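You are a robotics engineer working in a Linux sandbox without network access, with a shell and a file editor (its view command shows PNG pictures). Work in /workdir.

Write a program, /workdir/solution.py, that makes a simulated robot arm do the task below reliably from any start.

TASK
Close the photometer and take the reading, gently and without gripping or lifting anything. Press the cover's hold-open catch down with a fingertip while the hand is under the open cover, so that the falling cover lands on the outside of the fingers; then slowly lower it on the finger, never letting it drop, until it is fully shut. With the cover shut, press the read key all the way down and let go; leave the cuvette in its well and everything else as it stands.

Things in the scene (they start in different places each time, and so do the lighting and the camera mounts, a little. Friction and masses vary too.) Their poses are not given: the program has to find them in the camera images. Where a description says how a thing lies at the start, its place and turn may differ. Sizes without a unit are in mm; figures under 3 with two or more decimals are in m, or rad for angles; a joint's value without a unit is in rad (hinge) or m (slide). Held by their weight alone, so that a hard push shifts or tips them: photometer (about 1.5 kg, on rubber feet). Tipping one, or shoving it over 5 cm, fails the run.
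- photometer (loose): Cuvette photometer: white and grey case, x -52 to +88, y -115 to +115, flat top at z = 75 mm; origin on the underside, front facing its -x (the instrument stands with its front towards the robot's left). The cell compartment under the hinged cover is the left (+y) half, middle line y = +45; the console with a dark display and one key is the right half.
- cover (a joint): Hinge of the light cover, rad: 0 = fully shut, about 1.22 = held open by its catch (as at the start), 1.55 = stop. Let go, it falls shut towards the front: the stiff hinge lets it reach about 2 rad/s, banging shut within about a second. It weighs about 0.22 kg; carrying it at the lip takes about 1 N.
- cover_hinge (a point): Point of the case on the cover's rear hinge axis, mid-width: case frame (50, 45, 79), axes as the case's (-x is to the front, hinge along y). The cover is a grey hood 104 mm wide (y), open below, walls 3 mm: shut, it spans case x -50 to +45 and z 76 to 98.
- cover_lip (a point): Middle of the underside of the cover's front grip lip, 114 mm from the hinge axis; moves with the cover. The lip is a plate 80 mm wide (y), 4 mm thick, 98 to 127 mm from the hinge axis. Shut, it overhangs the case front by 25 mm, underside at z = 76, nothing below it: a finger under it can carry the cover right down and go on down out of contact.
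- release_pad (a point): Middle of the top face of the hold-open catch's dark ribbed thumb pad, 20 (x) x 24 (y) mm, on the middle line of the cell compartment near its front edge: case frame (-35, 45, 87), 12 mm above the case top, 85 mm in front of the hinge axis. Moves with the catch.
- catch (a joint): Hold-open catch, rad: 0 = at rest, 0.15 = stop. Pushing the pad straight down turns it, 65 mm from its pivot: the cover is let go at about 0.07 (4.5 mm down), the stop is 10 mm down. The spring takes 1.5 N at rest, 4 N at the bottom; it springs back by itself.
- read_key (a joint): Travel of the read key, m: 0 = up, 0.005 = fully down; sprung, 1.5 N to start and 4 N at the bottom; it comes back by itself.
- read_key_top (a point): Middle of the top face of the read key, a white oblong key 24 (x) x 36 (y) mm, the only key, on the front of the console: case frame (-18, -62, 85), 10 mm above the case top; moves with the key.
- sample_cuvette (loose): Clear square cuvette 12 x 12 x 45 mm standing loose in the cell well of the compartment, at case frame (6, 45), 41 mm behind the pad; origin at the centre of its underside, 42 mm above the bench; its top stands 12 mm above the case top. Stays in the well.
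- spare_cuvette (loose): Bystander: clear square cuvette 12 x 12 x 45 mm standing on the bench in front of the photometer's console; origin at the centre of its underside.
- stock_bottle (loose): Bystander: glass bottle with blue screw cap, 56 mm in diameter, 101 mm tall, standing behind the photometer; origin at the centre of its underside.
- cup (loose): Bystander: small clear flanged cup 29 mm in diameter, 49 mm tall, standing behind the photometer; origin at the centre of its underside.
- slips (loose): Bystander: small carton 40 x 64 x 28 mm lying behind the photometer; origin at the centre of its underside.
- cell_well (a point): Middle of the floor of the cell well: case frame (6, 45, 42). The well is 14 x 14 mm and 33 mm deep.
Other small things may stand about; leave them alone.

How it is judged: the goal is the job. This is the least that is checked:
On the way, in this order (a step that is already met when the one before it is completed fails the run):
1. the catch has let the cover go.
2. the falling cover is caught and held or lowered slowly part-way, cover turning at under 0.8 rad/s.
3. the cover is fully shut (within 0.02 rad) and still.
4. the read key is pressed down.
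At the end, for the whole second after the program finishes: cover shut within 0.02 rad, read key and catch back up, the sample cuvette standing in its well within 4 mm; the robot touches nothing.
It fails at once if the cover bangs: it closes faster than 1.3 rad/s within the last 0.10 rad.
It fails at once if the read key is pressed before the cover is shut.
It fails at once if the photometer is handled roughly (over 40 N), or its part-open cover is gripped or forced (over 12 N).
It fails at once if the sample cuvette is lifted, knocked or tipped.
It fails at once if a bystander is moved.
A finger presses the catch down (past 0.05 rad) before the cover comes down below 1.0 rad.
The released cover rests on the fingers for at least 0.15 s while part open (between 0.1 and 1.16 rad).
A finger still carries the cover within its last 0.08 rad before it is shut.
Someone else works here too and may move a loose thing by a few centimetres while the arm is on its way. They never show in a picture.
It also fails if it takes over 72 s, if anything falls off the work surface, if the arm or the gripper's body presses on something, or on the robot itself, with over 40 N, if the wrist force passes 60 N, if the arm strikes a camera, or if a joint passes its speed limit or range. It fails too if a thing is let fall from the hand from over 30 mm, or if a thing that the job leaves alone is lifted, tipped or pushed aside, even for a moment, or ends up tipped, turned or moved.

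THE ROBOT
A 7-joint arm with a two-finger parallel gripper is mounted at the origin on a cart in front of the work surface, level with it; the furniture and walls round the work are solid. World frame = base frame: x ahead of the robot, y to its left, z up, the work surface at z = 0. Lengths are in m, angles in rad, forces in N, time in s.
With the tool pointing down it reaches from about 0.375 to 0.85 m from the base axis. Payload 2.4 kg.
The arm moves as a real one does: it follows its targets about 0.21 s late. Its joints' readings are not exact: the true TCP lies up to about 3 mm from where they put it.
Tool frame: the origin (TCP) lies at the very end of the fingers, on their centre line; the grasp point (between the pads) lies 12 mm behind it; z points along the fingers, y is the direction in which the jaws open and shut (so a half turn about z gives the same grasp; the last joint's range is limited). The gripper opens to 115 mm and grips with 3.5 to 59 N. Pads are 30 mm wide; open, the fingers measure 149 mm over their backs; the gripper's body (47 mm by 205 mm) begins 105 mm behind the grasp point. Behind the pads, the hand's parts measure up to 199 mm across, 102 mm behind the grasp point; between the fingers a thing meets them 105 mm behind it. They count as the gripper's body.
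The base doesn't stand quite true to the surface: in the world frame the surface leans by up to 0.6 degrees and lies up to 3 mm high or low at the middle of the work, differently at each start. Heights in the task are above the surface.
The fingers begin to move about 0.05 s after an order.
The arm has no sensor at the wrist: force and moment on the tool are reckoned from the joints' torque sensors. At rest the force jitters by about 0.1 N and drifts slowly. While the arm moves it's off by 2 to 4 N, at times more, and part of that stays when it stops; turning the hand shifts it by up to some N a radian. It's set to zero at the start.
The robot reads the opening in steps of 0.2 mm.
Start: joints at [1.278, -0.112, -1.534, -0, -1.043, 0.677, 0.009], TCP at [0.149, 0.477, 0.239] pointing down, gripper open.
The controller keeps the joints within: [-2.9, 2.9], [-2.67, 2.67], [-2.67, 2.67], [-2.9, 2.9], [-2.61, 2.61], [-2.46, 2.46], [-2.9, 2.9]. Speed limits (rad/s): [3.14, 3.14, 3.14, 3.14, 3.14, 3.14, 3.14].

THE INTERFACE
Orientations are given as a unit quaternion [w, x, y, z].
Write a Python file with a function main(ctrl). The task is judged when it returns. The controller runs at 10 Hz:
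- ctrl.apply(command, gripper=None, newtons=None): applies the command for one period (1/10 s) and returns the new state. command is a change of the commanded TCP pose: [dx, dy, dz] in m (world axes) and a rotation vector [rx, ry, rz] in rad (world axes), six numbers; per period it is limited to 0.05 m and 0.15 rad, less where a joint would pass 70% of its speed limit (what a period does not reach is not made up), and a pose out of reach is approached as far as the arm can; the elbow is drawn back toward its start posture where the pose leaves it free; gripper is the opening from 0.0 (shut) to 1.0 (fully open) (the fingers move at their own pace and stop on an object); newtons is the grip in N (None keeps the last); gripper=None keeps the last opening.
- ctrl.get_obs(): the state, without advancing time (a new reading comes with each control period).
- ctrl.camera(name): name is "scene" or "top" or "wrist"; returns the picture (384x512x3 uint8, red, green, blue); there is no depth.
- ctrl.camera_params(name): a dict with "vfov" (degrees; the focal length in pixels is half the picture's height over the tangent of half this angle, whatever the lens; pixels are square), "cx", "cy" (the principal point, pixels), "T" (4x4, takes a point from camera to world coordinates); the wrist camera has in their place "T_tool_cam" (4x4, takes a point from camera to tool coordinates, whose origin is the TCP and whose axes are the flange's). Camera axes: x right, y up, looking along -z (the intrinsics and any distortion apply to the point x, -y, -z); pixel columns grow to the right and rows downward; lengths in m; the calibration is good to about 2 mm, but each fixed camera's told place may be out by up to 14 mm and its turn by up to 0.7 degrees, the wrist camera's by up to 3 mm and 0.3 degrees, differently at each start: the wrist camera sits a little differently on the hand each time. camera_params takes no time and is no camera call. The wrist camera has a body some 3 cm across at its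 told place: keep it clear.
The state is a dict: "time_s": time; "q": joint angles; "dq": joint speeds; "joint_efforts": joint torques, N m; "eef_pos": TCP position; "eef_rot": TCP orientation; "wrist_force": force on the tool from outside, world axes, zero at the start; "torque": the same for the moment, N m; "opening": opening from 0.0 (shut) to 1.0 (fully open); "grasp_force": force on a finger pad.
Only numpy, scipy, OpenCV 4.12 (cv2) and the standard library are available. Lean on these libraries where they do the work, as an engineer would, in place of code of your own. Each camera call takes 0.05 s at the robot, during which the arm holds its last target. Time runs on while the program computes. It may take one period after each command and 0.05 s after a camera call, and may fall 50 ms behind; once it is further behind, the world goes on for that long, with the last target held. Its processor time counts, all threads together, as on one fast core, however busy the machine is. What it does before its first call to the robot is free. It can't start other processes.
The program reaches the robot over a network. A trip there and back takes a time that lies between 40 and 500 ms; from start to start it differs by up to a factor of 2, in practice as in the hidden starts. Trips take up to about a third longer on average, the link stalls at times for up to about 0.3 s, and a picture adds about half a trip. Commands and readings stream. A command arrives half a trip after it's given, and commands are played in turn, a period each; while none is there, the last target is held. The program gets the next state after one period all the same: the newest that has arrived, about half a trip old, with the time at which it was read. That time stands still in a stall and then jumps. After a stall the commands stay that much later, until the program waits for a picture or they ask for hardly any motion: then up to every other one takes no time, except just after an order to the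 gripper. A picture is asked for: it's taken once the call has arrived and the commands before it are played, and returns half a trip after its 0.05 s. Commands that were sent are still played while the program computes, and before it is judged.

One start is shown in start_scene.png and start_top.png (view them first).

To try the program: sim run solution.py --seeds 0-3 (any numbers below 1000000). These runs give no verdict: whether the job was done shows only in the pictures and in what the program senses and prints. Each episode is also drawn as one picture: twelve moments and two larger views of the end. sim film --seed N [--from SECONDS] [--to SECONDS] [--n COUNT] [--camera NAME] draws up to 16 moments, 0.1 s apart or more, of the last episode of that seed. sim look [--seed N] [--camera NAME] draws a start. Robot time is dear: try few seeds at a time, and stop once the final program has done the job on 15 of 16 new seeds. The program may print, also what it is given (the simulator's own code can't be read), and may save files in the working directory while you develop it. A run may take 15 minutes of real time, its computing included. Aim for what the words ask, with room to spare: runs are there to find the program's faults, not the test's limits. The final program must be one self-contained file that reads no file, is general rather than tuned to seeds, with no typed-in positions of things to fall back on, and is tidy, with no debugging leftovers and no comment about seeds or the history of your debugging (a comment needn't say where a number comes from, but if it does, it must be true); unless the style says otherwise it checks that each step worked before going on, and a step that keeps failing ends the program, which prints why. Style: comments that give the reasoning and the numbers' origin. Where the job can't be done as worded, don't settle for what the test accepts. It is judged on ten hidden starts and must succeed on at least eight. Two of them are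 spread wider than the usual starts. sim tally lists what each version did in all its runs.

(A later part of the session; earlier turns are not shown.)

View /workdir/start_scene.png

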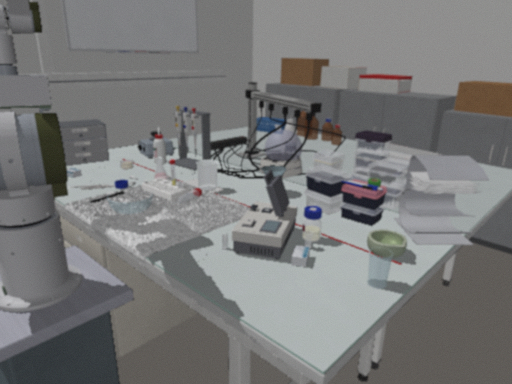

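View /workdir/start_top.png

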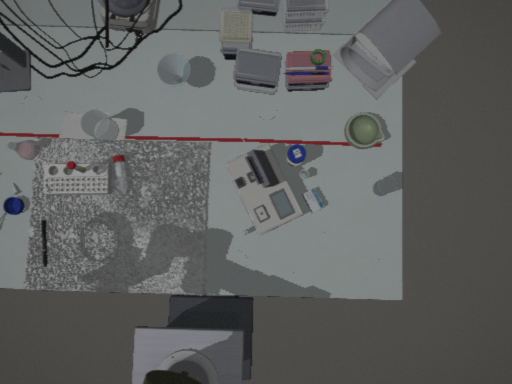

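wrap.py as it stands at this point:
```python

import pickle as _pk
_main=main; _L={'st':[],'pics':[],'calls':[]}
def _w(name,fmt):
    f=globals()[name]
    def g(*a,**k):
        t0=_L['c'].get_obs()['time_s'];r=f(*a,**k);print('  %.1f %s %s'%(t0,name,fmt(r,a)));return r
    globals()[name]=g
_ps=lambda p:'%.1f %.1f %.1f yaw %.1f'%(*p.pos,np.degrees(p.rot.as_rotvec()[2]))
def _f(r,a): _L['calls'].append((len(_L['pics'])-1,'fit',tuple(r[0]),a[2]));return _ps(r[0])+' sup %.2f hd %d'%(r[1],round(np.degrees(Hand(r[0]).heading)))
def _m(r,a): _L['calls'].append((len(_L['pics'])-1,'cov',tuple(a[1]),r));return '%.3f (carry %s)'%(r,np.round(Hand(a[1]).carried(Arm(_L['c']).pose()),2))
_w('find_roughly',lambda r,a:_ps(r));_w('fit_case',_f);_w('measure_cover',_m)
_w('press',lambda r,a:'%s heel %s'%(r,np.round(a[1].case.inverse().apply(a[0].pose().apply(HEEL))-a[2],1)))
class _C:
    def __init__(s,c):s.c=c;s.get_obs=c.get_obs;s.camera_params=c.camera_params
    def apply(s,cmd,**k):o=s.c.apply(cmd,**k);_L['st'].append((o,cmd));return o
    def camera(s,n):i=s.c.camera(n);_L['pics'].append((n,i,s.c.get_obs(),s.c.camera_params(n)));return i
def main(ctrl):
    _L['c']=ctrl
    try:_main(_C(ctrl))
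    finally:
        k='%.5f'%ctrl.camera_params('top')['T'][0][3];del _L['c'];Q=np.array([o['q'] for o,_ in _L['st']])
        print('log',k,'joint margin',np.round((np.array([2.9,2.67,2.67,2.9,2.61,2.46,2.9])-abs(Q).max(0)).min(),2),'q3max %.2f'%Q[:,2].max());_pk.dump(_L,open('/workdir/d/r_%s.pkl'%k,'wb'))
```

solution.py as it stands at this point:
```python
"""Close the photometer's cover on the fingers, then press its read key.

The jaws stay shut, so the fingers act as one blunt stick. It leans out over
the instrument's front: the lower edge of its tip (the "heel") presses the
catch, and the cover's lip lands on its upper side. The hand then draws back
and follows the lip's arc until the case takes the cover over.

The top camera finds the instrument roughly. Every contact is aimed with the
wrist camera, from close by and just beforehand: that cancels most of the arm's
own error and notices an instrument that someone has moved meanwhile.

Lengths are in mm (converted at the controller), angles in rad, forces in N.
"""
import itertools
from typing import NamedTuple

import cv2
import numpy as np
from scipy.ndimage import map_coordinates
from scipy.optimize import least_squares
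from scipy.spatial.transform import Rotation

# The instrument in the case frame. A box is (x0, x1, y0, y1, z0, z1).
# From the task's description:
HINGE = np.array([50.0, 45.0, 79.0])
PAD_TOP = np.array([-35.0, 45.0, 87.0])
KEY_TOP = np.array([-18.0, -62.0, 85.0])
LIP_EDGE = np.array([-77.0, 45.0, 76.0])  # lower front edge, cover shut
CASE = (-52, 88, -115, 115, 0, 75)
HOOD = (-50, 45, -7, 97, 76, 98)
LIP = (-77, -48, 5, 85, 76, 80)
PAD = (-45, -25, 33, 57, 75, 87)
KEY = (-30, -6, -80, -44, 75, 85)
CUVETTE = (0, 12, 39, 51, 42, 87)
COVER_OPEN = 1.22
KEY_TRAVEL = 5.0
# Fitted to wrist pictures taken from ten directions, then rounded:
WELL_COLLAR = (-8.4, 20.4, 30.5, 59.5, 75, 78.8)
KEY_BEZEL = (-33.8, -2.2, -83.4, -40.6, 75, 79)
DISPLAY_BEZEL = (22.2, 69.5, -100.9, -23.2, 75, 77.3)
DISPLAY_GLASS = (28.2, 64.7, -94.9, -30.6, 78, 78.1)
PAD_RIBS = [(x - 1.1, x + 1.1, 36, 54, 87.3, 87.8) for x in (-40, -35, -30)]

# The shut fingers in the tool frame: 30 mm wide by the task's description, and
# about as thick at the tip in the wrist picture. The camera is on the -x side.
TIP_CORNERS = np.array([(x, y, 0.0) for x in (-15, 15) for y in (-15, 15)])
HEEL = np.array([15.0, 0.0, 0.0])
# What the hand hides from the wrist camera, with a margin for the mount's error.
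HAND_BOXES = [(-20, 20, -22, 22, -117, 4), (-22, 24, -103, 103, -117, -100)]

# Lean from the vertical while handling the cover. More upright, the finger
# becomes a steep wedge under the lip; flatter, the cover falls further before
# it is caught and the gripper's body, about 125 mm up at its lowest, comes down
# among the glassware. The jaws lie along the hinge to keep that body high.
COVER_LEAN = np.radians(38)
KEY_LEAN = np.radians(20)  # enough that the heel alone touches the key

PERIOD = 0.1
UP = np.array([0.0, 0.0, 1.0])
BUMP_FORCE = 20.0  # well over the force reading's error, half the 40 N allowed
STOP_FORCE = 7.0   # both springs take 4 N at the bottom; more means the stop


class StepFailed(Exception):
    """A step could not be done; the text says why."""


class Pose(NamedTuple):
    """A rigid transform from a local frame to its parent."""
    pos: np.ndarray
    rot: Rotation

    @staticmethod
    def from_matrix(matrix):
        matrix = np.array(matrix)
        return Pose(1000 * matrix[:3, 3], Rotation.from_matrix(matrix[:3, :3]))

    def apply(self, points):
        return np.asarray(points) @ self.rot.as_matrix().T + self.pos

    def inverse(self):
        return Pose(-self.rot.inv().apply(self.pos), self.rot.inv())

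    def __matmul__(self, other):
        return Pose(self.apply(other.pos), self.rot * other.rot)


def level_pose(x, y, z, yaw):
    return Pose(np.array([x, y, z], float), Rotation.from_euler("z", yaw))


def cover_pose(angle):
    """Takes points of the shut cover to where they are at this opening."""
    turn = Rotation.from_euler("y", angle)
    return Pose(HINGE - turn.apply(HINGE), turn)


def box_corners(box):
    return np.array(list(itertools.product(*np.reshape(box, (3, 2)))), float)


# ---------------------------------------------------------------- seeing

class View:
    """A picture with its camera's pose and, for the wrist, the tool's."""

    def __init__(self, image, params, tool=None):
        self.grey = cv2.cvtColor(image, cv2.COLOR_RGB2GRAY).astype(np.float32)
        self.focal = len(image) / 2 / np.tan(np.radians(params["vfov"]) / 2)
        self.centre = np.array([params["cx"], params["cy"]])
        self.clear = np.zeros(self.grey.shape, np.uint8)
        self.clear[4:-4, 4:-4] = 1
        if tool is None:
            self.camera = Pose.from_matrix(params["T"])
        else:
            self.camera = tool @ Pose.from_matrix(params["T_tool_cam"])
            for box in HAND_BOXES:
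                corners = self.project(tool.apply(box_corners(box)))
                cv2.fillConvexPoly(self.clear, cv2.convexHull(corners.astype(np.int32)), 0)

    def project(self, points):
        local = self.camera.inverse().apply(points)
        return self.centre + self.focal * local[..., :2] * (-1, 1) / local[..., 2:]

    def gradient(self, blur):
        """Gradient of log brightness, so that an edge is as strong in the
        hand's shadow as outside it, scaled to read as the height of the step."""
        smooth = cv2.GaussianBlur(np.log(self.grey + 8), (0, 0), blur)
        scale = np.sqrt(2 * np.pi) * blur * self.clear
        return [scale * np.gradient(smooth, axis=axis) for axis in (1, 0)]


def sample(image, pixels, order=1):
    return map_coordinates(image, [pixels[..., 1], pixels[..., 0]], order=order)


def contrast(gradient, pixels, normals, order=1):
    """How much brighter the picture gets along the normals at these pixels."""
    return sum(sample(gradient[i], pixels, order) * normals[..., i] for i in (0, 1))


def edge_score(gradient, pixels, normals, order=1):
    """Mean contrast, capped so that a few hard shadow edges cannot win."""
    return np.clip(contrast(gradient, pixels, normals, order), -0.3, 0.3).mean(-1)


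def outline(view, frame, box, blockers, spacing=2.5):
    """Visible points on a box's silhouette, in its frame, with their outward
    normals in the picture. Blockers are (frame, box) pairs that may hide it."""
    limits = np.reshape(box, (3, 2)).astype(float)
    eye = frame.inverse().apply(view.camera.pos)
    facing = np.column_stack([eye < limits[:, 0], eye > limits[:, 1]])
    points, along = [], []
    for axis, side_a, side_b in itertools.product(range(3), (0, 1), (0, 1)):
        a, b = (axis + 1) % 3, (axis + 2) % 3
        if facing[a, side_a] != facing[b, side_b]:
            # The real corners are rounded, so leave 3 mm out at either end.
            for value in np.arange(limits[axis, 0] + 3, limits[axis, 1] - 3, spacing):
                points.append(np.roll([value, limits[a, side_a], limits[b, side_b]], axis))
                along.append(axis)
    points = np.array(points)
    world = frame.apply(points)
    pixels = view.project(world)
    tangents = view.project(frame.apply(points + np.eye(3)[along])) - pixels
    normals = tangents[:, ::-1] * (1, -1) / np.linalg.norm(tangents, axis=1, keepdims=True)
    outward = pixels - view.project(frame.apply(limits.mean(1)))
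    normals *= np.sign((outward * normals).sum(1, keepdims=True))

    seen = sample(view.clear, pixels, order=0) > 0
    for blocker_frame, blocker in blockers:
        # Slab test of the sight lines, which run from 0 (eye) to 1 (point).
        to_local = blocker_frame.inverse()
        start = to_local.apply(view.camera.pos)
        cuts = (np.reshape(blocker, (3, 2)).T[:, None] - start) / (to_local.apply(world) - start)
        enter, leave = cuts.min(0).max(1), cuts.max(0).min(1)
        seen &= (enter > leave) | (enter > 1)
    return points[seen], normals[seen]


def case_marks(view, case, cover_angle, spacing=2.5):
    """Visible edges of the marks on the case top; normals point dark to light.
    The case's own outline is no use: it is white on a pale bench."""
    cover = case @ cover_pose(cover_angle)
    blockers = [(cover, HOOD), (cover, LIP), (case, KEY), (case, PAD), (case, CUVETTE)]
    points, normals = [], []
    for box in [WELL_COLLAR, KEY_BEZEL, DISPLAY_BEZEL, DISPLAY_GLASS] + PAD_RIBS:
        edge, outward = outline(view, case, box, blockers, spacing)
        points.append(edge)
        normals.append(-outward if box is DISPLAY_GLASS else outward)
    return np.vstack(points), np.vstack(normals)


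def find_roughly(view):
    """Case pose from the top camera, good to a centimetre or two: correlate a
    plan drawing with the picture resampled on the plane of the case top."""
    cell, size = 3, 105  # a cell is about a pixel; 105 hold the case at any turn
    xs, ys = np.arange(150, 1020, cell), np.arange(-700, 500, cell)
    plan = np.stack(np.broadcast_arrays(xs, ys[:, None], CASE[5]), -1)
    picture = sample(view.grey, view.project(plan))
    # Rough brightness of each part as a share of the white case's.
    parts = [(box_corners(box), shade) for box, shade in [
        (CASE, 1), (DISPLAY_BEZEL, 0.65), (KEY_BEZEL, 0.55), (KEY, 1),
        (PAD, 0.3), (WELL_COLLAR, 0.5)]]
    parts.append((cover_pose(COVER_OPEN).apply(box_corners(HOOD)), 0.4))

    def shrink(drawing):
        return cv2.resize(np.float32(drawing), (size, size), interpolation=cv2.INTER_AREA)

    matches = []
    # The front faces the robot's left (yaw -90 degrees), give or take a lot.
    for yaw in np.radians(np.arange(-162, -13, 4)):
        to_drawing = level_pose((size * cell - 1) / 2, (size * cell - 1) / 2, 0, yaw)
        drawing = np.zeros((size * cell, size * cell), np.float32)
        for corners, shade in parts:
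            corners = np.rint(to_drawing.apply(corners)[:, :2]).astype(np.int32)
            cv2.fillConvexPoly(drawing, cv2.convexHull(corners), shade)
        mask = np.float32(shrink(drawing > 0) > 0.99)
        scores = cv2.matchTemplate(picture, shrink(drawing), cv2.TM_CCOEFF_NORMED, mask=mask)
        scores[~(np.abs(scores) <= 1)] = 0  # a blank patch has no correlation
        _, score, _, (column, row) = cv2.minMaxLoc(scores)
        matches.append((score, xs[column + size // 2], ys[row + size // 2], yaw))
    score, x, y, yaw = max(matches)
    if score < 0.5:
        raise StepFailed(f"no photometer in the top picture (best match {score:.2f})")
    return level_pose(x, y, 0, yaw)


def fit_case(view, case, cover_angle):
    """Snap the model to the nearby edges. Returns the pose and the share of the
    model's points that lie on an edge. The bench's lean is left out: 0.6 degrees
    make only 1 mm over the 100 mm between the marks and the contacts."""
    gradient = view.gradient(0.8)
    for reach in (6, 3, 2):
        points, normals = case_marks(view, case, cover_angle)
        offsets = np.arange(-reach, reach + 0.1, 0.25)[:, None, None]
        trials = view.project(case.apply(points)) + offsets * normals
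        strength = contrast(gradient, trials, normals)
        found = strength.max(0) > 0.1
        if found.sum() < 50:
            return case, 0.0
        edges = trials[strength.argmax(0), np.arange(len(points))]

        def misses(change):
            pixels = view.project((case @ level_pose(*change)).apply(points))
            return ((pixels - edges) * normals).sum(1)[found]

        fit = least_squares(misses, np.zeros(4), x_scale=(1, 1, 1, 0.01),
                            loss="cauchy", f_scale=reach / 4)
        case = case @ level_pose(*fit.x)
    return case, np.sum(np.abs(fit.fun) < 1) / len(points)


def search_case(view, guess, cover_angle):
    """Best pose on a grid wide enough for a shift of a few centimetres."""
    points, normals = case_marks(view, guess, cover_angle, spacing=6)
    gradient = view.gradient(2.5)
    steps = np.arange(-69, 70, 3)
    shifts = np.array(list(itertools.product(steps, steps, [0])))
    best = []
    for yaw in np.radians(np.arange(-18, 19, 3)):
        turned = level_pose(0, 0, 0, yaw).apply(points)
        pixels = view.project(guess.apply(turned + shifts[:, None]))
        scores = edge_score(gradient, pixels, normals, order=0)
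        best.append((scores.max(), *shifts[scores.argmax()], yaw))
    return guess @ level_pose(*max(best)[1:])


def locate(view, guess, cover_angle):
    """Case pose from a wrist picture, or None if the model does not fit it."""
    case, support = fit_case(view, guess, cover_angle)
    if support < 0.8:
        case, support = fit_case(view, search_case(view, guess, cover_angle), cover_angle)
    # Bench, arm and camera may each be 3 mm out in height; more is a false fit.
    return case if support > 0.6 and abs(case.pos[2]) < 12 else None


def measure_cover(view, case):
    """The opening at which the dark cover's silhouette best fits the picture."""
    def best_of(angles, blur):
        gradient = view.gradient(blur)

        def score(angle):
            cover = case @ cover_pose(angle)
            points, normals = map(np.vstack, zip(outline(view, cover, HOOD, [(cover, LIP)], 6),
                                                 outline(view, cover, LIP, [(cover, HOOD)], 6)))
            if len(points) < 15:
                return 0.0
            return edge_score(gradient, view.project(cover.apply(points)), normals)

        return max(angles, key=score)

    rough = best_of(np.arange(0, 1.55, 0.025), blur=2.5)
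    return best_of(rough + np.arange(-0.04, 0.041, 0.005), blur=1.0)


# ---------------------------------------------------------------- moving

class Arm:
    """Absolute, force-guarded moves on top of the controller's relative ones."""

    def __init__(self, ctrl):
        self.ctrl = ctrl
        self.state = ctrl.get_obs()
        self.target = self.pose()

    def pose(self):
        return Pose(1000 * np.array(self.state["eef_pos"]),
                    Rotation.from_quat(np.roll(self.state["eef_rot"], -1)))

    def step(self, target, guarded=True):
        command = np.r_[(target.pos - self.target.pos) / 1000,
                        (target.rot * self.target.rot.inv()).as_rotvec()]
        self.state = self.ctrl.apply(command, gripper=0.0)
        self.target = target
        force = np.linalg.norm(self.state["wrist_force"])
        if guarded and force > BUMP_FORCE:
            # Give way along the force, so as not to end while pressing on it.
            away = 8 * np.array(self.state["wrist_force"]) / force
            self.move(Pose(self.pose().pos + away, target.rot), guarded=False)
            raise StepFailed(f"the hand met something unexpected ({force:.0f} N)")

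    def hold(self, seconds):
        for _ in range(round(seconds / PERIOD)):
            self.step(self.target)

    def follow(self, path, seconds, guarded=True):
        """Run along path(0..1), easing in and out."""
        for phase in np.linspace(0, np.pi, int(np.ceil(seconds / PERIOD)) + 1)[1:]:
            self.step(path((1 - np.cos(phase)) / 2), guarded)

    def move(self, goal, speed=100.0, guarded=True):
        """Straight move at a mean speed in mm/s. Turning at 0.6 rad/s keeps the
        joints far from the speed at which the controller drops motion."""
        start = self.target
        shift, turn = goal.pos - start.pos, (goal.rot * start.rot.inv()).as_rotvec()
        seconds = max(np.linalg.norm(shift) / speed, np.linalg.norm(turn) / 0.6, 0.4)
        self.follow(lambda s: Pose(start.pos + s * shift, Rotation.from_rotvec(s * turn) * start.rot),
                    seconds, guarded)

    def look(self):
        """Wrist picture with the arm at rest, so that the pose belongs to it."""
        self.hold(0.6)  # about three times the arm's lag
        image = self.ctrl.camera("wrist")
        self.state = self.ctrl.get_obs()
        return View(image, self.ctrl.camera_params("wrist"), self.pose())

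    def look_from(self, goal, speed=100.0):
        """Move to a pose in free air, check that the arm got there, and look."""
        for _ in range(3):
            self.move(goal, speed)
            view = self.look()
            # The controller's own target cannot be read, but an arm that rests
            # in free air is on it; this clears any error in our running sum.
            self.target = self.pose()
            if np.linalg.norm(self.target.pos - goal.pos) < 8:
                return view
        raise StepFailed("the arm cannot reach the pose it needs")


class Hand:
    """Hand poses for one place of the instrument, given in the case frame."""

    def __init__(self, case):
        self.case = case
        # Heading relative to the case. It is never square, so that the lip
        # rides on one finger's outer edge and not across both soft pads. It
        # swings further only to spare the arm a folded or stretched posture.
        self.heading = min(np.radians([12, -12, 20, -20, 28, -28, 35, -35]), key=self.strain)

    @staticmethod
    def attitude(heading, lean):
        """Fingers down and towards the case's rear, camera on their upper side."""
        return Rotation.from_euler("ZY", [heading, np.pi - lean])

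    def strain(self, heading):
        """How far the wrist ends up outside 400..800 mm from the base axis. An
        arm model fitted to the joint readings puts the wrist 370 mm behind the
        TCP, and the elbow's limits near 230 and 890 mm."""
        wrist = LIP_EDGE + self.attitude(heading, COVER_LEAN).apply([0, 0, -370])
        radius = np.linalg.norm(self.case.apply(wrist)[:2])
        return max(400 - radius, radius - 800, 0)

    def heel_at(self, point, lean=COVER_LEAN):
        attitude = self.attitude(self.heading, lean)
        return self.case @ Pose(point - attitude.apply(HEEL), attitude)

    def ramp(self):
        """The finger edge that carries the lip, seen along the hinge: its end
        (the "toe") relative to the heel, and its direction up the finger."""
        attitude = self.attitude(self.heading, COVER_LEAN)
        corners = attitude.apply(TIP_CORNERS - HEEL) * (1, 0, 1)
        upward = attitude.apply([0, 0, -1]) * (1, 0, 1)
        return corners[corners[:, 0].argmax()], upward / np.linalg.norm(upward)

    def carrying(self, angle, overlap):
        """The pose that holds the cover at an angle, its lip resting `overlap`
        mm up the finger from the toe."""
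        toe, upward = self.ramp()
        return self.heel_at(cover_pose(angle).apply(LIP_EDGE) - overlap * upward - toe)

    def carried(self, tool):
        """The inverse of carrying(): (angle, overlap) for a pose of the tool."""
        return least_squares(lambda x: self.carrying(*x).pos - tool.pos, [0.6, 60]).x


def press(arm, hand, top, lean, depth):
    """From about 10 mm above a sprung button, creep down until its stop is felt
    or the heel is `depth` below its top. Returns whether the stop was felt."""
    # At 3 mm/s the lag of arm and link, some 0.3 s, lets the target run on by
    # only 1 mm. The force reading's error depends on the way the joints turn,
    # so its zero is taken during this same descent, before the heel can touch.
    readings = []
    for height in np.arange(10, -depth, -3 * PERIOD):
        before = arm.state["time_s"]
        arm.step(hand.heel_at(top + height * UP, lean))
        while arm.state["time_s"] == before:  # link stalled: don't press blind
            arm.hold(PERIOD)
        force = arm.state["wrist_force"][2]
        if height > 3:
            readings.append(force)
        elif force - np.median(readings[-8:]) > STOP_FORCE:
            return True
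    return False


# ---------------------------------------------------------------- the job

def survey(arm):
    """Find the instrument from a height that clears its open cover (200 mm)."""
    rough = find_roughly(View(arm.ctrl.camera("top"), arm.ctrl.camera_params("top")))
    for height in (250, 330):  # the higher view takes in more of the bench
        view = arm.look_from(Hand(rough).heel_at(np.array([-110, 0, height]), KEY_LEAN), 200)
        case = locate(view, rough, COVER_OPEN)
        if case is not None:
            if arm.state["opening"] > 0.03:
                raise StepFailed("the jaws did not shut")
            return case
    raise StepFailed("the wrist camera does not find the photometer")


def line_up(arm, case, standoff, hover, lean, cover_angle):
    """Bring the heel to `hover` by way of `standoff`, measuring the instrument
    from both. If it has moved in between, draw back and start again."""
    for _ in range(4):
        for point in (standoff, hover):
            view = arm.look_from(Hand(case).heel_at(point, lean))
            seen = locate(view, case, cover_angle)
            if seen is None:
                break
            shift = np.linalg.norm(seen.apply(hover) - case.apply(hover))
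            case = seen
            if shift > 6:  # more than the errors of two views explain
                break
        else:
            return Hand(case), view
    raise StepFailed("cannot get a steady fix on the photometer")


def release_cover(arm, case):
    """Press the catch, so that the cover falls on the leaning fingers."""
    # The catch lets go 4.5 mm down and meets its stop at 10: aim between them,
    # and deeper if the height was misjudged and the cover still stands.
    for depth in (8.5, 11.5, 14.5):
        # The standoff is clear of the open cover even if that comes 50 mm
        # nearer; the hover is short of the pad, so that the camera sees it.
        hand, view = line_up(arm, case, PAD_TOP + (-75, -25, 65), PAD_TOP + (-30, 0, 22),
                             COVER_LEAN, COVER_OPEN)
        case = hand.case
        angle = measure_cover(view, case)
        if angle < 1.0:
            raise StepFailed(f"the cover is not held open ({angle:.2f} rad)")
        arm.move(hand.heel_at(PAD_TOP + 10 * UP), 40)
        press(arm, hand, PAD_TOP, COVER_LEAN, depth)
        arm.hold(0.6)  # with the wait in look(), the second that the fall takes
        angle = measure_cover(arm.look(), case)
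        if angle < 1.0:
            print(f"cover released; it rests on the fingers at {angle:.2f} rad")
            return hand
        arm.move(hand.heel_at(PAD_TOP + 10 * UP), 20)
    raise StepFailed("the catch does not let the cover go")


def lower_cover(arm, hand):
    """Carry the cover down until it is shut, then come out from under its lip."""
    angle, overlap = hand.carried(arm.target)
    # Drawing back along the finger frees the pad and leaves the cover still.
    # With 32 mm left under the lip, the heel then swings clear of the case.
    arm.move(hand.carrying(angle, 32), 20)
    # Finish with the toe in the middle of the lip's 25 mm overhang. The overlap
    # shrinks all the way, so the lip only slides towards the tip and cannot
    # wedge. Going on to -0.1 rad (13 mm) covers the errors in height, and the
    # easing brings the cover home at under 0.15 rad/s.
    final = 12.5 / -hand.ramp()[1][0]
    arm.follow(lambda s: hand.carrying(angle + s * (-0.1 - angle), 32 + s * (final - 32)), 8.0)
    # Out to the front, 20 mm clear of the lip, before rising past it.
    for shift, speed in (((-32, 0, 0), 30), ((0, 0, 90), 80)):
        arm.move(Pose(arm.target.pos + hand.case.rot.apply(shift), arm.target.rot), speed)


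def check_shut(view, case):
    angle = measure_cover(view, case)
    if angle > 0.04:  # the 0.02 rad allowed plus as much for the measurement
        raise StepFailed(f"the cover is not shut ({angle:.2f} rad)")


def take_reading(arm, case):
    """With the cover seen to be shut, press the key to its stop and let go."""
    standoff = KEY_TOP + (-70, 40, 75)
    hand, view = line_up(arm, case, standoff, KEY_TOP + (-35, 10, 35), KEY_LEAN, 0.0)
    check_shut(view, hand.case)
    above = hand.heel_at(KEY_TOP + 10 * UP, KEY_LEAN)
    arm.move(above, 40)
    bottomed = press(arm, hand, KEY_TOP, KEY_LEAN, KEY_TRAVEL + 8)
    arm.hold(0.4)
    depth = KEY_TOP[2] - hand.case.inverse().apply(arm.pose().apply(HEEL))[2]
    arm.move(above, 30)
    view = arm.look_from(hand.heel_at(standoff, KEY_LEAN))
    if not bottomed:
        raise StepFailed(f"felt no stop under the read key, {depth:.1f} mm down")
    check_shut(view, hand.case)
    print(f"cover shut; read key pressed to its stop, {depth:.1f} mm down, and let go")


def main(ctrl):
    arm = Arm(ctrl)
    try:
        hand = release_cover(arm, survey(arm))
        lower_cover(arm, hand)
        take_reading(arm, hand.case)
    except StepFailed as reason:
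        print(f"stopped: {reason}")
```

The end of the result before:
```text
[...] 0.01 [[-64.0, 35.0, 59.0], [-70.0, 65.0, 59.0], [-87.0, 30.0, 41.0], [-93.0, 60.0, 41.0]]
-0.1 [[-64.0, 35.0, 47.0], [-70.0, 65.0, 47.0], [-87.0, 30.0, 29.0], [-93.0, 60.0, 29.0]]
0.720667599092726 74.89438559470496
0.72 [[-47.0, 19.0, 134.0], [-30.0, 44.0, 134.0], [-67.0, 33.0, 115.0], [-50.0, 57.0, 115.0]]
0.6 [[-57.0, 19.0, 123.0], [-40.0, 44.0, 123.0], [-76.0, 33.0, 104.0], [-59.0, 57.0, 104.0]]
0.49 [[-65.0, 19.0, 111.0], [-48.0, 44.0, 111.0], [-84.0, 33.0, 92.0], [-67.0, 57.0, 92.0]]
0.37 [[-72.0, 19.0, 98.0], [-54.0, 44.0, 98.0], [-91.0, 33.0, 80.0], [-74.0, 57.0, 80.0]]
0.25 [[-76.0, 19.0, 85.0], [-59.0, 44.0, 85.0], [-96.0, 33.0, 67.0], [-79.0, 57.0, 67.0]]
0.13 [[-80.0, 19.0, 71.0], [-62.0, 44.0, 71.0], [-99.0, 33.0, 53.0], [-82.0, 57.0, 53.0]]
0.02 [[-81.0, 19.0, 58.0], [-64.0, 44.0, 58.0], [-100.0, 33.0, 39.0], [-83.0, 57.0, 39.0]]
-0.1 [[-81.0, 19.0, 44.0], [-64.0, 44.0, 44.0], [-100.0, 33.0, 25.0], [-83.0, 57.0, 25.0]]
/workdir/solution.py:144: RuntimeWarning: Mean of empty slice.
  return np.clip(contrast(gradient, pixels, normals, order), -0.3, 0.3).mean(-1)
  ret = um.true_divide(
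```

```bash
cd /workdir; python3 - <<'E'
s=open('solution.py').read()
s=s.replace("""spacing=6)
    gradient = view.gradient(2.5)
""","""spacing=6)
    if len(points) == 0:
        return guess
    gradient = view.gradient(2.5)
""")
open('solution.py','w').write(s)
E
cat > show.py <<'E'
from solution import *
import pickle,sys
np.set_printoptions(suppress=True,precision=1,linewidth=160)
L=pickle.load(open('d/r_%s.pkl'%sys.argv[1],'rb'));ims=[]
for k,(n,im,o,p) in enumerate(L['pics']):
    if n!='wrist':continue
    v=View(im,p,Pose(o['eef_pos']*1e3,Rotation.from_quat(np.roll(o['eef_rot'],-1))));im=im[:,:,::-1].copy()
    for kind in('fit','cov'):
        c=[c for c in L['calls'] if c[0]==k and c[1]==kind]
        if not c:continue
        case=Pose(*c[-1][2]);a=c[-1][3];cv=case@cover_pose(a)
        P=case.apply(case_marks(v,case,a)[0]) if kind=='fit' else cv.apply(np.vstack([outline(v,cv,HOOD,[(cv,LIP)])[0],outline(v,cv,LIP,[(cv,HOOD)])[0]]))
        for u in v.project(P):cv2.circle(im,tuple(np.rint(u).astype(int)),1,(0,0,255) if kind=='fit' else (0,255,0),-1)
    ims.append(im)
while len(ims)%3:ims.append(ims[0]*0)
cv2.imwrite('m.png',np.vstack([np.hstack(ims[i:i+3]) for i in range(0,len(ims),3)]))
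if len(sys.argv)>2:
  for i,(o,c) in enumerate(L['st']):
    h=case.inverse().apply(Pose(o['eef_pos']*1e3,Rotation.from_quat(np.roll(o['eef_rot'],-1))).apply(HEEL))
    if (h[2]<98 and h[0]>-45) or (h[2]<112 and i%5==0):print('%.1f'%o['time_s'],h,np.array(c[:3])*1e3,o['wrist_force'],round(o['grasp_force'],1))
E
cat solution.py wrap.py > dev.py; sim run dev.py --seeds 0 --film; python3 show.py 0.43533 1
```

View /workdir/m.png

```text
seed 0: ran (43.88 s, 0.91 s of it while the program computed)
  peaks (forces smoothed over 0.04 s; joint_speed as a share of its limit): {'wrist_N': 11.94, 'joint_speed': 0.28}
  printed:
      0.1 find_roughly 609.0 -217.0 0.0 yaw -70.0
      5.2 fit_case 601.1 -215.1 2.2 yaw -69.4 sup 1.00 hd 12
      6.9 fit_case 601.2 -214.6 1.2 yaw -69.3 sup 0.93 hd 12
      8.3 fit_case 600.7 -215.2 1.4 yaw -69.4 sup 0.91 hd 12
      8.3 measure_cover 1.220 (carry [ 0.61 27.42])
      9.4 press False heel [-0.4  0.6 -7.5]
      16.9 measure_cover 0.630 (carry [ 0.65 71.4 ])
    cover released; it rests on the fingers at 0.63 rad
      31.2 fit_case 600.5 -214.7 3.2 yaw -69.4 sup 0.98 hd 12
      32.5 fit_case 600.3 -214.7 3.1 yaw -69.3 sup 0.96 hd 12
      32.5 measure_cover 0.035 (carry [ 0.75 35.2 ])
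      33.8 press True heel [ 0.1 -0.5 -5.6]
      42.5 measure_cover 0.015 (carry [  0.71 -18.4 ])
    cover shut; read key pressed to its stop, 5.7 mm down, and let go
    log 0.43533 joint margin 0.7 q3max -1.53
seed 0 drawn, picture: /workdir/pics/film_5_0.png
1 run
7.9 [-65.9  44.4 107.5] [0. 0. 0.] [ 2.5 -7.8  3.1] 0.0
8.7 [-64.9  45.6 106.8] [ 0.9 -2.5 -1. ] [ 2.3 -7.9  3.4] 0.0
9.2 [-49.5  45.2 100.8] [ 1.4 -3.8 -1.6] [ 1.6 -8.2  3.9] 0.0
9.4 [-40.3  44.9  97.2] [ 0.3 -0.9 -0.4] [ 2.  -8.1  3.7] 0.0
9.4 [-38.   44.8  96.4] [0. 0. 0.] [ 1.5 -8.4  3.7] 0.0
9.6 [-35.4  44.9  95.4] [ 0.   0.  -0.3] [ 1.5 -8.6  3.6] 0.0
9.7 [-34.7  45.1  95.2] [ 0.   0.  -0.3] [ 1.4 -8.9  3.7] 0.0
9.8 [-34.5  45.3  95.1] [ 0.   0.  -0.3] [ 1.4 -9.   3.6] 0.0
9.9 [-34.4  45.4  94.9] [ 0.   0.  -0.3] [ 1.4 -9.   3.8] 0.0
10.0 [-34.3  45.5  94.7] [ 0.   0.  -0.3] [ 1.4 -9.2  4. ] 0.0
10.1 [-34.2  45.6  94.5] [ 0.   0.  -0.3] [ 1.3 -9.1  4. ] 0.0
10.2 [-34.1  45.7  94.3] [ 0.   0.  -0.3] [ 1.5 -9.2  4. ] 0.0
10.3 [-34.1  45.8  94.2] [ 0.   0.  -0.3] [ 1.5 -9.3  4.1] 0.0
10.4 [-34.   45.9  94. ] [ 0.   0.  -0.3] [ 1.4 -9.3  4.2] 0.0
10.5 [-34.   46.   93.9] [ 0.   0.  -0.3] [ 1.4 -9.2  4.1] 0.0
10.6 [-34.   46.2  93.7] [ 0.   0.  -0.3] [ 1.3 -9.3  4.2] 0.0
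10.7 [-33.9  46.3  93.5] [ 0.   0.  -0.3] [ 1.5 -9.3  4.3] 0.0
10.8 [-33.9  46.4  93.4] [ 0.   0.  -0.3] [ 1.3 -9.3  4.3] 0.0
10.9 [-34.   46.2  92.8] [ 0.   0.  -0.3] [ 1.5 -9.3  4.6] 0.0
11.0 [-34.1  45.5  91.9] [ 0.   0.  -0.3] [ 1.9 -9.4  4.2] 0.0
11.1 [-34.1  45.4  91.4] [ 0.   0.  -0.3] [ 1.9 -9.4  4.2] 0.0
11.2 [-34.2  45.3  90.9] [ 0.   0.  -0.3] [ 1.9 -9.5  4.1] 0.0
11.3 [-34.2  45.2  90.6] [ 0.   0.  -0.3] [ 1.7 -9.6  4. ] 0.0
11.4 [-34.2  45.2  90.2] [ 0.   0.  -0.3] [ 1.5 -9.5  4.1] 0.0
11.5 [-34.2  45.2  89.9] [ 0.   0.  -0.3] [ 1.6 -9.5  3.9] 0.0
11.6 [-34.2  45.2  89.6] [ 0.   0.  -0.3] [ 1.7 -9.5  4. ] 0.0
11.7 [-34.2  45.1  89.3] [ 0.   0.  -0.3] [ 1.6 -9.6  4. ] 0.0
11.8 [-34.2  45.1  89. ] [ 0.   0.  -0.3] [ 1.8 -9.5  4.1] 0.0
11.9 [-34.2  45.1  88.7] [ 0.   0.  -0.3] [ 1.8 -9.5  4. ] 0.0
12.0 [-34.2  45.1  88.4] [ 0.   0.  -0.3] [ 2.  -9.6  3.9] 0.0
12.1 [-34.2  45.1  88.1] [ 0.   0.  -0.3] [ 1.9 -9.6  4. ] 0.0
12.2 [-34.2  45.1  87.8] [ 0.   0.  -0.3] [ 1.9 -9.6  3.9] 0.0
12.3 [-34.2  45.1  87.5] [ 0.   0.  -0.3] [ 1.8 -9.5  4. ] 0.0
12.4 [-34.2  45.1  87.2] [ 0.   0.  -0.3] [ 1.8 -9.4  4.1] 0.0
12.5 [-34.1  45.2  87. ] [ 0.   0.  -0.3] [ 1.5 -9.2  4.7] 0.3
12.6 [-34.1  45.2  86.9] [ 0.   0.  -0.3] [ 1.1 -8.7  5.7] 0.8
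12.7 [-34.1  45.3  86.8] [ 0.   0.  -0.3] [ 0.6 -8.2  6.6] 1.3
12.8 [-34.2  45.3  86.4] [ 0.   0.  -0.3] [ 0.3 -7.5  7.3] 1.6
12.9 [-34.3  45.4  86. ] [ 0.   0.  -0.3] [ 0.2 -7.3  7.5] 1.7
13.0 [-34.3  45.4  85.6] [ 0.   0.  -0.3] [ 0.2 -7.2  8. ] 1.9
13.1 [-34.4  45.5  85.3] [ 0.   0.  -0.3] [ 0.2 -6.9  8.3] 2.1
13.2 [-34.4  45.5  85. ] [ 0.   0.  -0.3] [ 0.  -6.7  8.6] 2.2
13.3 [-34.4  45.6  84.7] [ 0.   0.  -0.3] [-0.1 -6.8  8.7] 2.3
13.4 [-34.4  45.6  84.3] [ 0.   0.  -0.3] [-0.2 -6.6  8.9] 2.4
13.5 [-34.5  45.6  84. ] [ 0.   0.  -0.3] [-0.5 -6.1  9.1] 2.5
13.6 [-34.5  45.6  83.7] [ 0.   0.  -0.3] [-0.3 -6.1  9. ] 2.4
13.7 [-34.5  45.6  83.4] [ 0.   0.  -0.3] [-0.4 -6.   9.3] 2.6
13.8 [-34.5  45.7  83.1] [ 0.   0.  -0.3] [-0.4 -5.8  9.4] 2.7
13.9 [-34.5  45.7  82.8] [ 0.   0.  -0.3] [-0.4 -5.6  9.6] 2.7
14.0 [-34.5  45.7  82.5] [ 0.   0.  -0.3] [-0.6 -5.5  9.7] 2.8
14.1 [-34.5  45.7  82.2] [ 0.   0.  -0.3] [-0.7 -5.3  9.6] 2.8
14.2 [-34.5  45.7  81.9] [ 0.   0.  -0.3] [-0.6 -5.5  9.6] 2.7
14.3 [-34.6  45.8  81.6] [ 0.   0.  -0.3] [-1. -5. 10.] 3.0
14.4 [-34.6  45.8  81.3] [ 0.   0.  -0.3] [-0.9 -5.3  9.8] 2.9
14.5 [-34.6  45.8  81.1] [ 0.   0.  -0.3] [-0.8 -5.2  9.8] 2.9
14.6 [-34.6  45.8  80.8] [ 0.   0.  -0.3] [-1. -5. 10.] 3.1
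14.7 [-34.6  45.8  80.5] [ 0.   0.  -0.3] [-0.9 -5.   9.9] 3.1
14.8 [-34.6  45.8  80.2] [ 0.   0.  -0.3] [-0.9 -5.1  9.9] 3.0
14.9 [-34.7  45.8  79.9] [ 0.   0.  -0.3] [-1.1 -4.8 10.1] 3.2
15.0 [-34.6  45.9  79.6] [ 0.   0.  -0.3] [-0.9 -4.9 10. ] 3.2
15.1 [-34.7  45.9  79.3] [ 0.   0.  -0.3] [-1.3 -4.7 10.3] 3.3
15.2 [-34.7  45.9  79. ] [ 0.   0.  -0.3] [-1.3 -4.7 10.3] 3.3
15.3 [-34.7  45.9  78.7] [ 0.   0.  -0.3] [-1.2 -4.8 10.1] 3.2
15.4 [-34.7  45.9  78.4] [ 0.   0.  -0.3] [-1.2 -5.  10.1] 3.2
15.5 [-34.7  45.9  78.1] [ 0.   0.  -0.3] [-1.4 -4.8 10.2] 3.3
15.6 [-34.8  45.9  77.8] [ 0.   0.  -0.3] [-1.7 -4.5 10.6] 3.6
15.7 [-34.8  46.   77.6] [0. 0. 0.] [-1.9 -4.  11.1] 3.9
15.8 [-34.8  46.   77.3] [0. 0. 0.] [-1.9 -3.7 11.1] 4.0
15.9 [-34.8  46.   77.2] [0. 0. 0.] [-2.  -3.8 11.3] 4.0
16.0 [-34.8  46.   77.1] [0. 0. 0.] [-2.1 -3.5 11.3] 4.0
16.1 [-34.9  46.   76.9] [0. 0. 0.] [-1.9 -3.4 10.3] 4.3
16.2 [-34.9  46.   76.9] [0. 0. 0.] [-2.2 -3.2 10.6] 4.4
16.3 [-34.9  46.   76.9] [0. 0. 0.] [-2.2 -3.2 10.6] 4.4
16.4 [-34.9  46.   76.9] [0. 0. 0.] [-2.2 -3.2 10.6] 4.5
16.4 [-34.9  46.   76.9] [0. 0. 0.] [-2.2 -3.2 10.6] 4.4
16.6 [-34.9  46.   76.9] [0. 0. 0.] [-2.2 -3.1 10.6] 4.5
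16.7 [-34.9  46.   76.9] [0. 0. 0.] [-2.2 -3.1 10.6] 4.5
16.8 [-34.9  46.   76.9] [0. 0. 0.] [-2.2 -3.2 10.6] 4.5
17.1 [-34.9  46.   76.9] [-0.1  0.1  0.2] [-2.1 -3.2 10.6] 4.5
17.2 [-34.9  46.   76.9] [-0.2  0.4  0.6] [-2.1 -3.2 10.6] 4.5
17.3 [-34.9  46.   76.9] [-0.3  0.7  0.9] [-2.1 -3.2 10.6] 4.5
17.4 [-34.9  46.   76.9] [-0.3  0.9  1.3] [-2.2 -3.2 10.6] 4.5
17.5 [-34.9  46.   76.9] [-0.4  1.2  1.6] [-2.2 -3.2 10.6] 4.5
17.6 [-34.9  46.   76.9] [-0.5  1.3  1.9] [-2.2 -3.2 10.5] 4.5
17.7 [-34.8  45.9  77.4] [-0.6  1.5  2.1] [-0.3 -5.6  7.9] 3.3
17.8 [-34.9  45.3  79.7] [-0.6  1.6  2.3] [ 3.  -9.4  4.3] 1.5
17.9 [-36.9  43.6  81.9] [-0.6  1.7  2.4] [ 2.5 -9.9  3.3] 1.1
18.0 [-40.3  43.   84.2] [-0.7  1.8  2.5] [  2.5 -10.    2.2] 0.5
18.1 [-43.1  43.1  86.1] [-0.7  1.8  2.5] [ 2.4 -9.4  1.7] 0.4
18.4 [-48.4  43.4  92.9] [-0.6  1.5  2.1] [  1.7 -10.1   1.1] 0.5
18.9 [-56.   45.1 105.1] [-0.2  0.4  0.6] [  2.2 -10.2   1. ] 0.6
19.4 [-58.3  45.2 108.3] [-0.1  0.2 -0.2] [  2.4 -10.1   0.8] 0.6
19.9 [-59.3  45.6 108.3] [-0.1  0.4 -0.4] [  2.  -10.2   1.7] 0.5
20.4 [-61.8  46.1 106.6] [-0.2  0.6 -0.7] [ 3.2 -9.7  2.7] 0.5
20.9 [-64.2  44.5 101.9] [-0.3  0.7 -1. ] [ 3.  -8.6  3.8] 0.5
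21.4 [-67.7  44.5  96.6] [-0.3  0.8 -1.2] [ 2.6 -9.2  3.9] 0.3
21.9 [-71.9  45.1  90.8] [-0.3  0.8 -1.4] [ 2.2 -9.2  3.6] 0.3
22.4 [-76.   45.3  83.9] [-0.3  0.7 -1.5] [ 2.2 -8.5  3.4] 0.4
22.9 [-79.4  45.2  77.1] [-0.2  0.6 -1.6] [ 2.4 -8.5  3.2] 0.4
23.4 [-82.6  45.2  69.1] [-0.2  0.5 -1.7] [ 2.  -8.8  3.4] 0.4
23.9 [-85.3  45.2  60.8] [-0.1  0.3 -1.6] [ 1.8 -9.3  3.1] 0.4
24.4 [-87.2  45.2  52.8] [-0.1  0.2 -1.5] [ 2.4 -9.9  3.2] 0.4
24.9 [-88.3  45.2  46. ] [-0.   0.1 -1.3] [ 1.3 -9.   3.3] 0.4
25.4 [-88.8  45.2  39.7] [-0.  0. -1.] [ 1.9 -9.3  4.1] 0.0
25.8 [-89.1  45.2  35.4] [ 0.  -0.  -0.7] [ 1.6 -9.4  4.9] 0.0
26.4 [-89.2  45.2  30. ] [ 0.  -0.  -0.4] [ 1.3 -9.8  4.9] 0.0
26.9 [-89.1  45.3  27.4] [ 0.  -0.  -0.1] [  1.1 -10.2   4.7] 0.0
27.4 [-89.6  45.4  26.5] [-1.3  3.6  0. ] [  1.5 -10.3   4.6] 0.0
27.9 [-105.2   45.9   25.9] [-1.1  2.8  0. ] [  1.  -10.4   3.3] 0.0
28.4 [-120.2   45.3   26.7] [0.  0.  7.2] [  1.4 -10.1   3.3] 0.0
28.9 [-121.    42.8   41.8] [ 0.   0.  10.9] [ 1.4 -8.6  1.7] 0.0
29.4 [-120.9   45.5   95.7] [-1.5 -1.7  1.1] [ 1.6 -9.5  1.7] 0.0
33.5 [-33.5 -57.4 106.6] [ 0.1 -3.8 -2.7] [ 2.2 -8.2  2.5] 0.0
33.8 [-22.5 -61.3  98. ] [ 0.  -0.6 -0.4] [ 2.4 -8.6  2.2] 0.0
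33.9 [-20.1 -62.1  96.2] [0. 0. 0.] [ 2.  -9.1  2.6] 0.0
34.0 [-19.  -62.4  95.4] [ 0.   0.  -0.3] [ 1.9 -9.2  2.4] 0.0
34.1 [-18.4 -62.4  95.1] [ 0.   0.  -0.3] [ 2.  -9.   2.5] 0.0
34.2 [-18.2 -62.4  94.9] [ 0.   0.  -0.3] [ 1.9 -9.   2.5] 0.0
34.3 [-18.1 -62.4  94.5] [ 0.   0.  -0.3] [ 2.  -9.   2.6] 0.0
34.4 [-18.1 -62.5  94.2] [ 0.   0.  -0.3] [ 2.2 -9.2  2.5] 0.0
34.4 [-18.1 -62.5  94.2] [ 0.   0.  -0.3] [ 2.2 -9.2  2.5] 0.0
34.6 [-18.2 -62.5  93.4] [0. 0. 0.] [ 2.2 -9.3  2.9] 0.0
34.7 [-18.1 -62.5  93.2] [ 0.   0.  -0.3] [ 2.3 -9.3  3. ] 0.0
34.8 [-18.2 -62.5  93. ] [ 0.   0.  -0.3] [ 2.3 -9.5  3.1] 0.0
34.9 [-18.2 -62.5  92.8] [ 0.   0.  -0.3] [ 2.4 -9.6  3.1] 0.0
35.0 [-18.2 -62.5  92.5] [ 0.   0.  -0.3] [ 2.3 -9.4  3. ] 0.0
35.1 [-18.3 -62.6  92.1] [ 0.   0.  -0.3] [ 2.5 -9.5  2.8] 0.0
35.2 [-18.3 -62.6  91.9] [ 0.   0.  -0.3] [ 2.4 -9.6  2.9] 0.0
35.3 [-18.3 -62.4  91.6] [ 0.   0.  -0.3] [ 2.2 -9.7  2.9] 0.0
35.4 [-18.3 -62.4  91.2] [ 0.   0.  -0.3] [ 2.3 -9.9  2.8] 0.0
35.5 [-18.3 -62.4  90.9] [ 0.   0.  -0.3] [  2.2 -10.    2.9] 0.0
35.6 [-18.4 -62.4  90.6] [ 0.   0.  -0.3] [  2.2 -10.    2.8] 0.0
35.7 [-18.4 -62.4  90.3] [ 0.   0.  -0.3] [  2.2 -10.    3. ] 0.0
35.8 [-18.4 -62.4  90. ] [ 0.   0.  -0.3] [  1.9 -10.1   3. ] 0.0
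35.9 [-18.5 -62.4  89.7] [ 0.   0.  -0.3] [  1.9 -10.2   3.1] 0.0
36.0 [-18.4 -62.4  89.4] [ 0.   0.  -0.3] [  2.  -10.2   3.4] 0.0
36.1 [-18.2 -62.5  89.2] [ 0.   0.  -0.3] [  2.1 -10.2   3.4] 0.0
36.2 [-18.1 -62.5  88.9] [ 0.   0.  -0.3] [  2.4 -10.    3.3] 0.0
36.3 [-18.1 -62.6  88.6] [ 0.   0.  -0.3] [ 2.2 -9.9  3.2] 0.0
36.4 [-18.1 -62.6  88.3] [ 0.   0.  -0.3] [  2.1 -10.    3.1] 0.0
36.5 [-18.1 -62.6  88. ] [ 0.   0.  -0.3] [ 2.1 -9.9  3.2] 0.0
36.6 [-18.1 -62.6  87.7] [ 0.   0.  -0.3] [ 1.9 -9.9  3.3] 0.0
36.7 [-18.1 -62.6  87.5] [ 0.   0.  -0.3] [ 1.9 -9.9  3.2] 0.0
36.8 [-18.  -62.6  87.1] [ 0.   0.  -0.3] [ 2.  -9.9  3.4] 0.0
36.9 [-18.  -62.6  86.9] [ 0.   0.  -0.3] [ 2.1 -9.9  3.4] 0.0
37.0 [-18.  -62.6  86.5] [ 0.   0.  -0.3] [ 2.1 -9.9  3.2] 0.0
37.1 [-18.1 -62.6  86.2] [ 0.   0.  -0.3] [  2.1 -10.    3.4] 0.0
37.2 [-18.1 -62.6  85.9] [ 0.   0.  -0.3] [  2.1 -10.1   3.5] 0.0
37.3 [-18.1 -62.6  85.6] [ 0.   0.  -0.3] [  2.1 -10.3   3.4] 0.0
37.4 [-18.1 -62.6  85.4] [ 0.   0.  -0.3] [  2.3 -10.3   3.5] 0.0
37.5 [-18.1 -62.6  85.1] [ 0.   0.  -0.3] [  2.3 -10.4   3.5] 0.0
37.6 [-18.  -62.6  84.8] [ 0.   0.  -0.3] [  2.2 -10.5   3.7] 0.2
37.7 [-18.  -62.6  84.7] [ 0.   0.  -0.3] [  1.7 -10.2   4.9] 0.7
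37.8 [-18.  -62.6  84.4] [ 0.   0.  -0.3] [  1.7 -10.1   5. ] 0.7
37.9 [-18.  -62.5  84. ] [ 0.   0.  -0.3] [  1.6 -10.1   5.2] 0.8
38.0 [-18.  -62.6  83.7] [ 0.   0.  -0.3] [ 1.6 -9.5  5.3] 0.9
38.1 [-18.  -62.6  83.4] [ 0.   0.  -0.3] [ 1.6 -9.7  5.4] 1.0
38.2 [-18.  -62.6  83. ] [ 0.   0.  -0.3] [ 1.7 -9.9  5.6] 1.1
38.3 [-18.  -62.6  82.7] [ 0.   0.  -0.3] [ 2.  -9.5  5.7] 1.1
38.4 [-18.  -62.6  82.5] [ 0.   0.  -0.3] [ 1.9 -9.5  5.9] 1.2
38.5 [-18.  -62.6  82.1] [ 0.   0.  -0.3] [ 1.9 -9.3  6. ] 1.3
38.6 [-18.  -62.6  81.8] [ 0.   0.  -0.3] [ 1.7 -9.1  6.1] 1.4
38.7 [-18.  -62.6  81.6] [ 0.   0.  -0.3] [ 1.8 -9.   6.3] 1.4
38.8 [-18.  -62.6  81.2] [ 0.   0.  -0.3] [ 1.8 -9.1  6.3] 1.5
38.9 [-18.  -62.6  80.9] [ 0.   0.  -0.3] [ 1.9 -8.9  6.4] 1.6
39.0 [-18.  -62.6  80.6] [ 0.   0.  -0.3] [ 1.8 -8.8  6.6] 1.6
39.1 [-18.  -62.6  80.3] [ 0.   0.  -0.3] [ 1.7 -8.4  6.8] 1.7
39.2 [-18.  -62.6  80.1] [ 0.   0.  -0.3] [ 1.6 -8.4  6.8] 1.8
39.3 [-18.  -62.6  79.7] [ 0.   0.  -0.3] [ 1.6 -8.3  7.1] 1.9
39.4 [-18.  -62.5  79.5] [ 0.   0.  -0.3] [ 1.3 -8.   8.1] 2.4
39.5 [-17.9 -62.5  79.5] [ 0.   0.  -0.3] [ 0.8 -7.4  9.6] 3.1
39.6 [-17.9 -62.5  79.4] [ 0.   0.  -0.3] [ 0.3 -6.9 10.9] 3.8
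39.7 [-17.9 -62.5  79.4] [0. 0. 0.] [-0.2 -6.5 12.4] 4.5
39.8 [-17.9 -62.5  79.3] [0. 0. 0.] [-0.6 -6.1 13.4] 5.0
39.9 [-17.9 -62.5  79.3] [0. 0. 0.] [-0.8 -5.9 13.9] 5.2
40.0 [-17.9 -62.5  79.3] [0. 0. 0.] [-0.9 -5.9 13.9] 5.3
40.1 [-17.9 -62.5  79.3] [0.  0.  1.1] [-0.9 -5.8 14. ] 5.3
40.2 [-17.9 -62.5  79.3] [0.  0.  3.1] [-0.9 -5.8 14. ] 5.3
40.3 [-17.9 -62.5  79.3] [0.  0.  4.2] [-0.9 -5.8 14. ] 5.3
40.4 [-17.9 -62.5  79.3] [0.  0.  4.2] [-1.  -5.8 14.2] 5.3
40.5 [-18.  -62.6  79.5] [0.  0.  3.1] [ 2.  -7.4  7.4] 2.1
40.6 [-17.8 -62.8  82.2] [0.  0.  1.1] [ 3.7 -7.5  4.4] 1.2
40.7 [-17.3 -64.5  86.8] [0.3 1.6 1.3] [ 2.  -9.5  2. ] 0.0
40.8 [-17.8 -64.1  90.1] [0.8 4.7 3.8] [ 2.1 -8.9  1.2] 0.0
40.9 [-17.7 -63.9  93.7] [1.2 7.4 6.1] [ 1.3 -9.3  1.5] 0.0
41.0 [-20.7 -62.8  97.3] [1.5 9.5 7.8] [  1.1 -10.    1.4] 0.0
```

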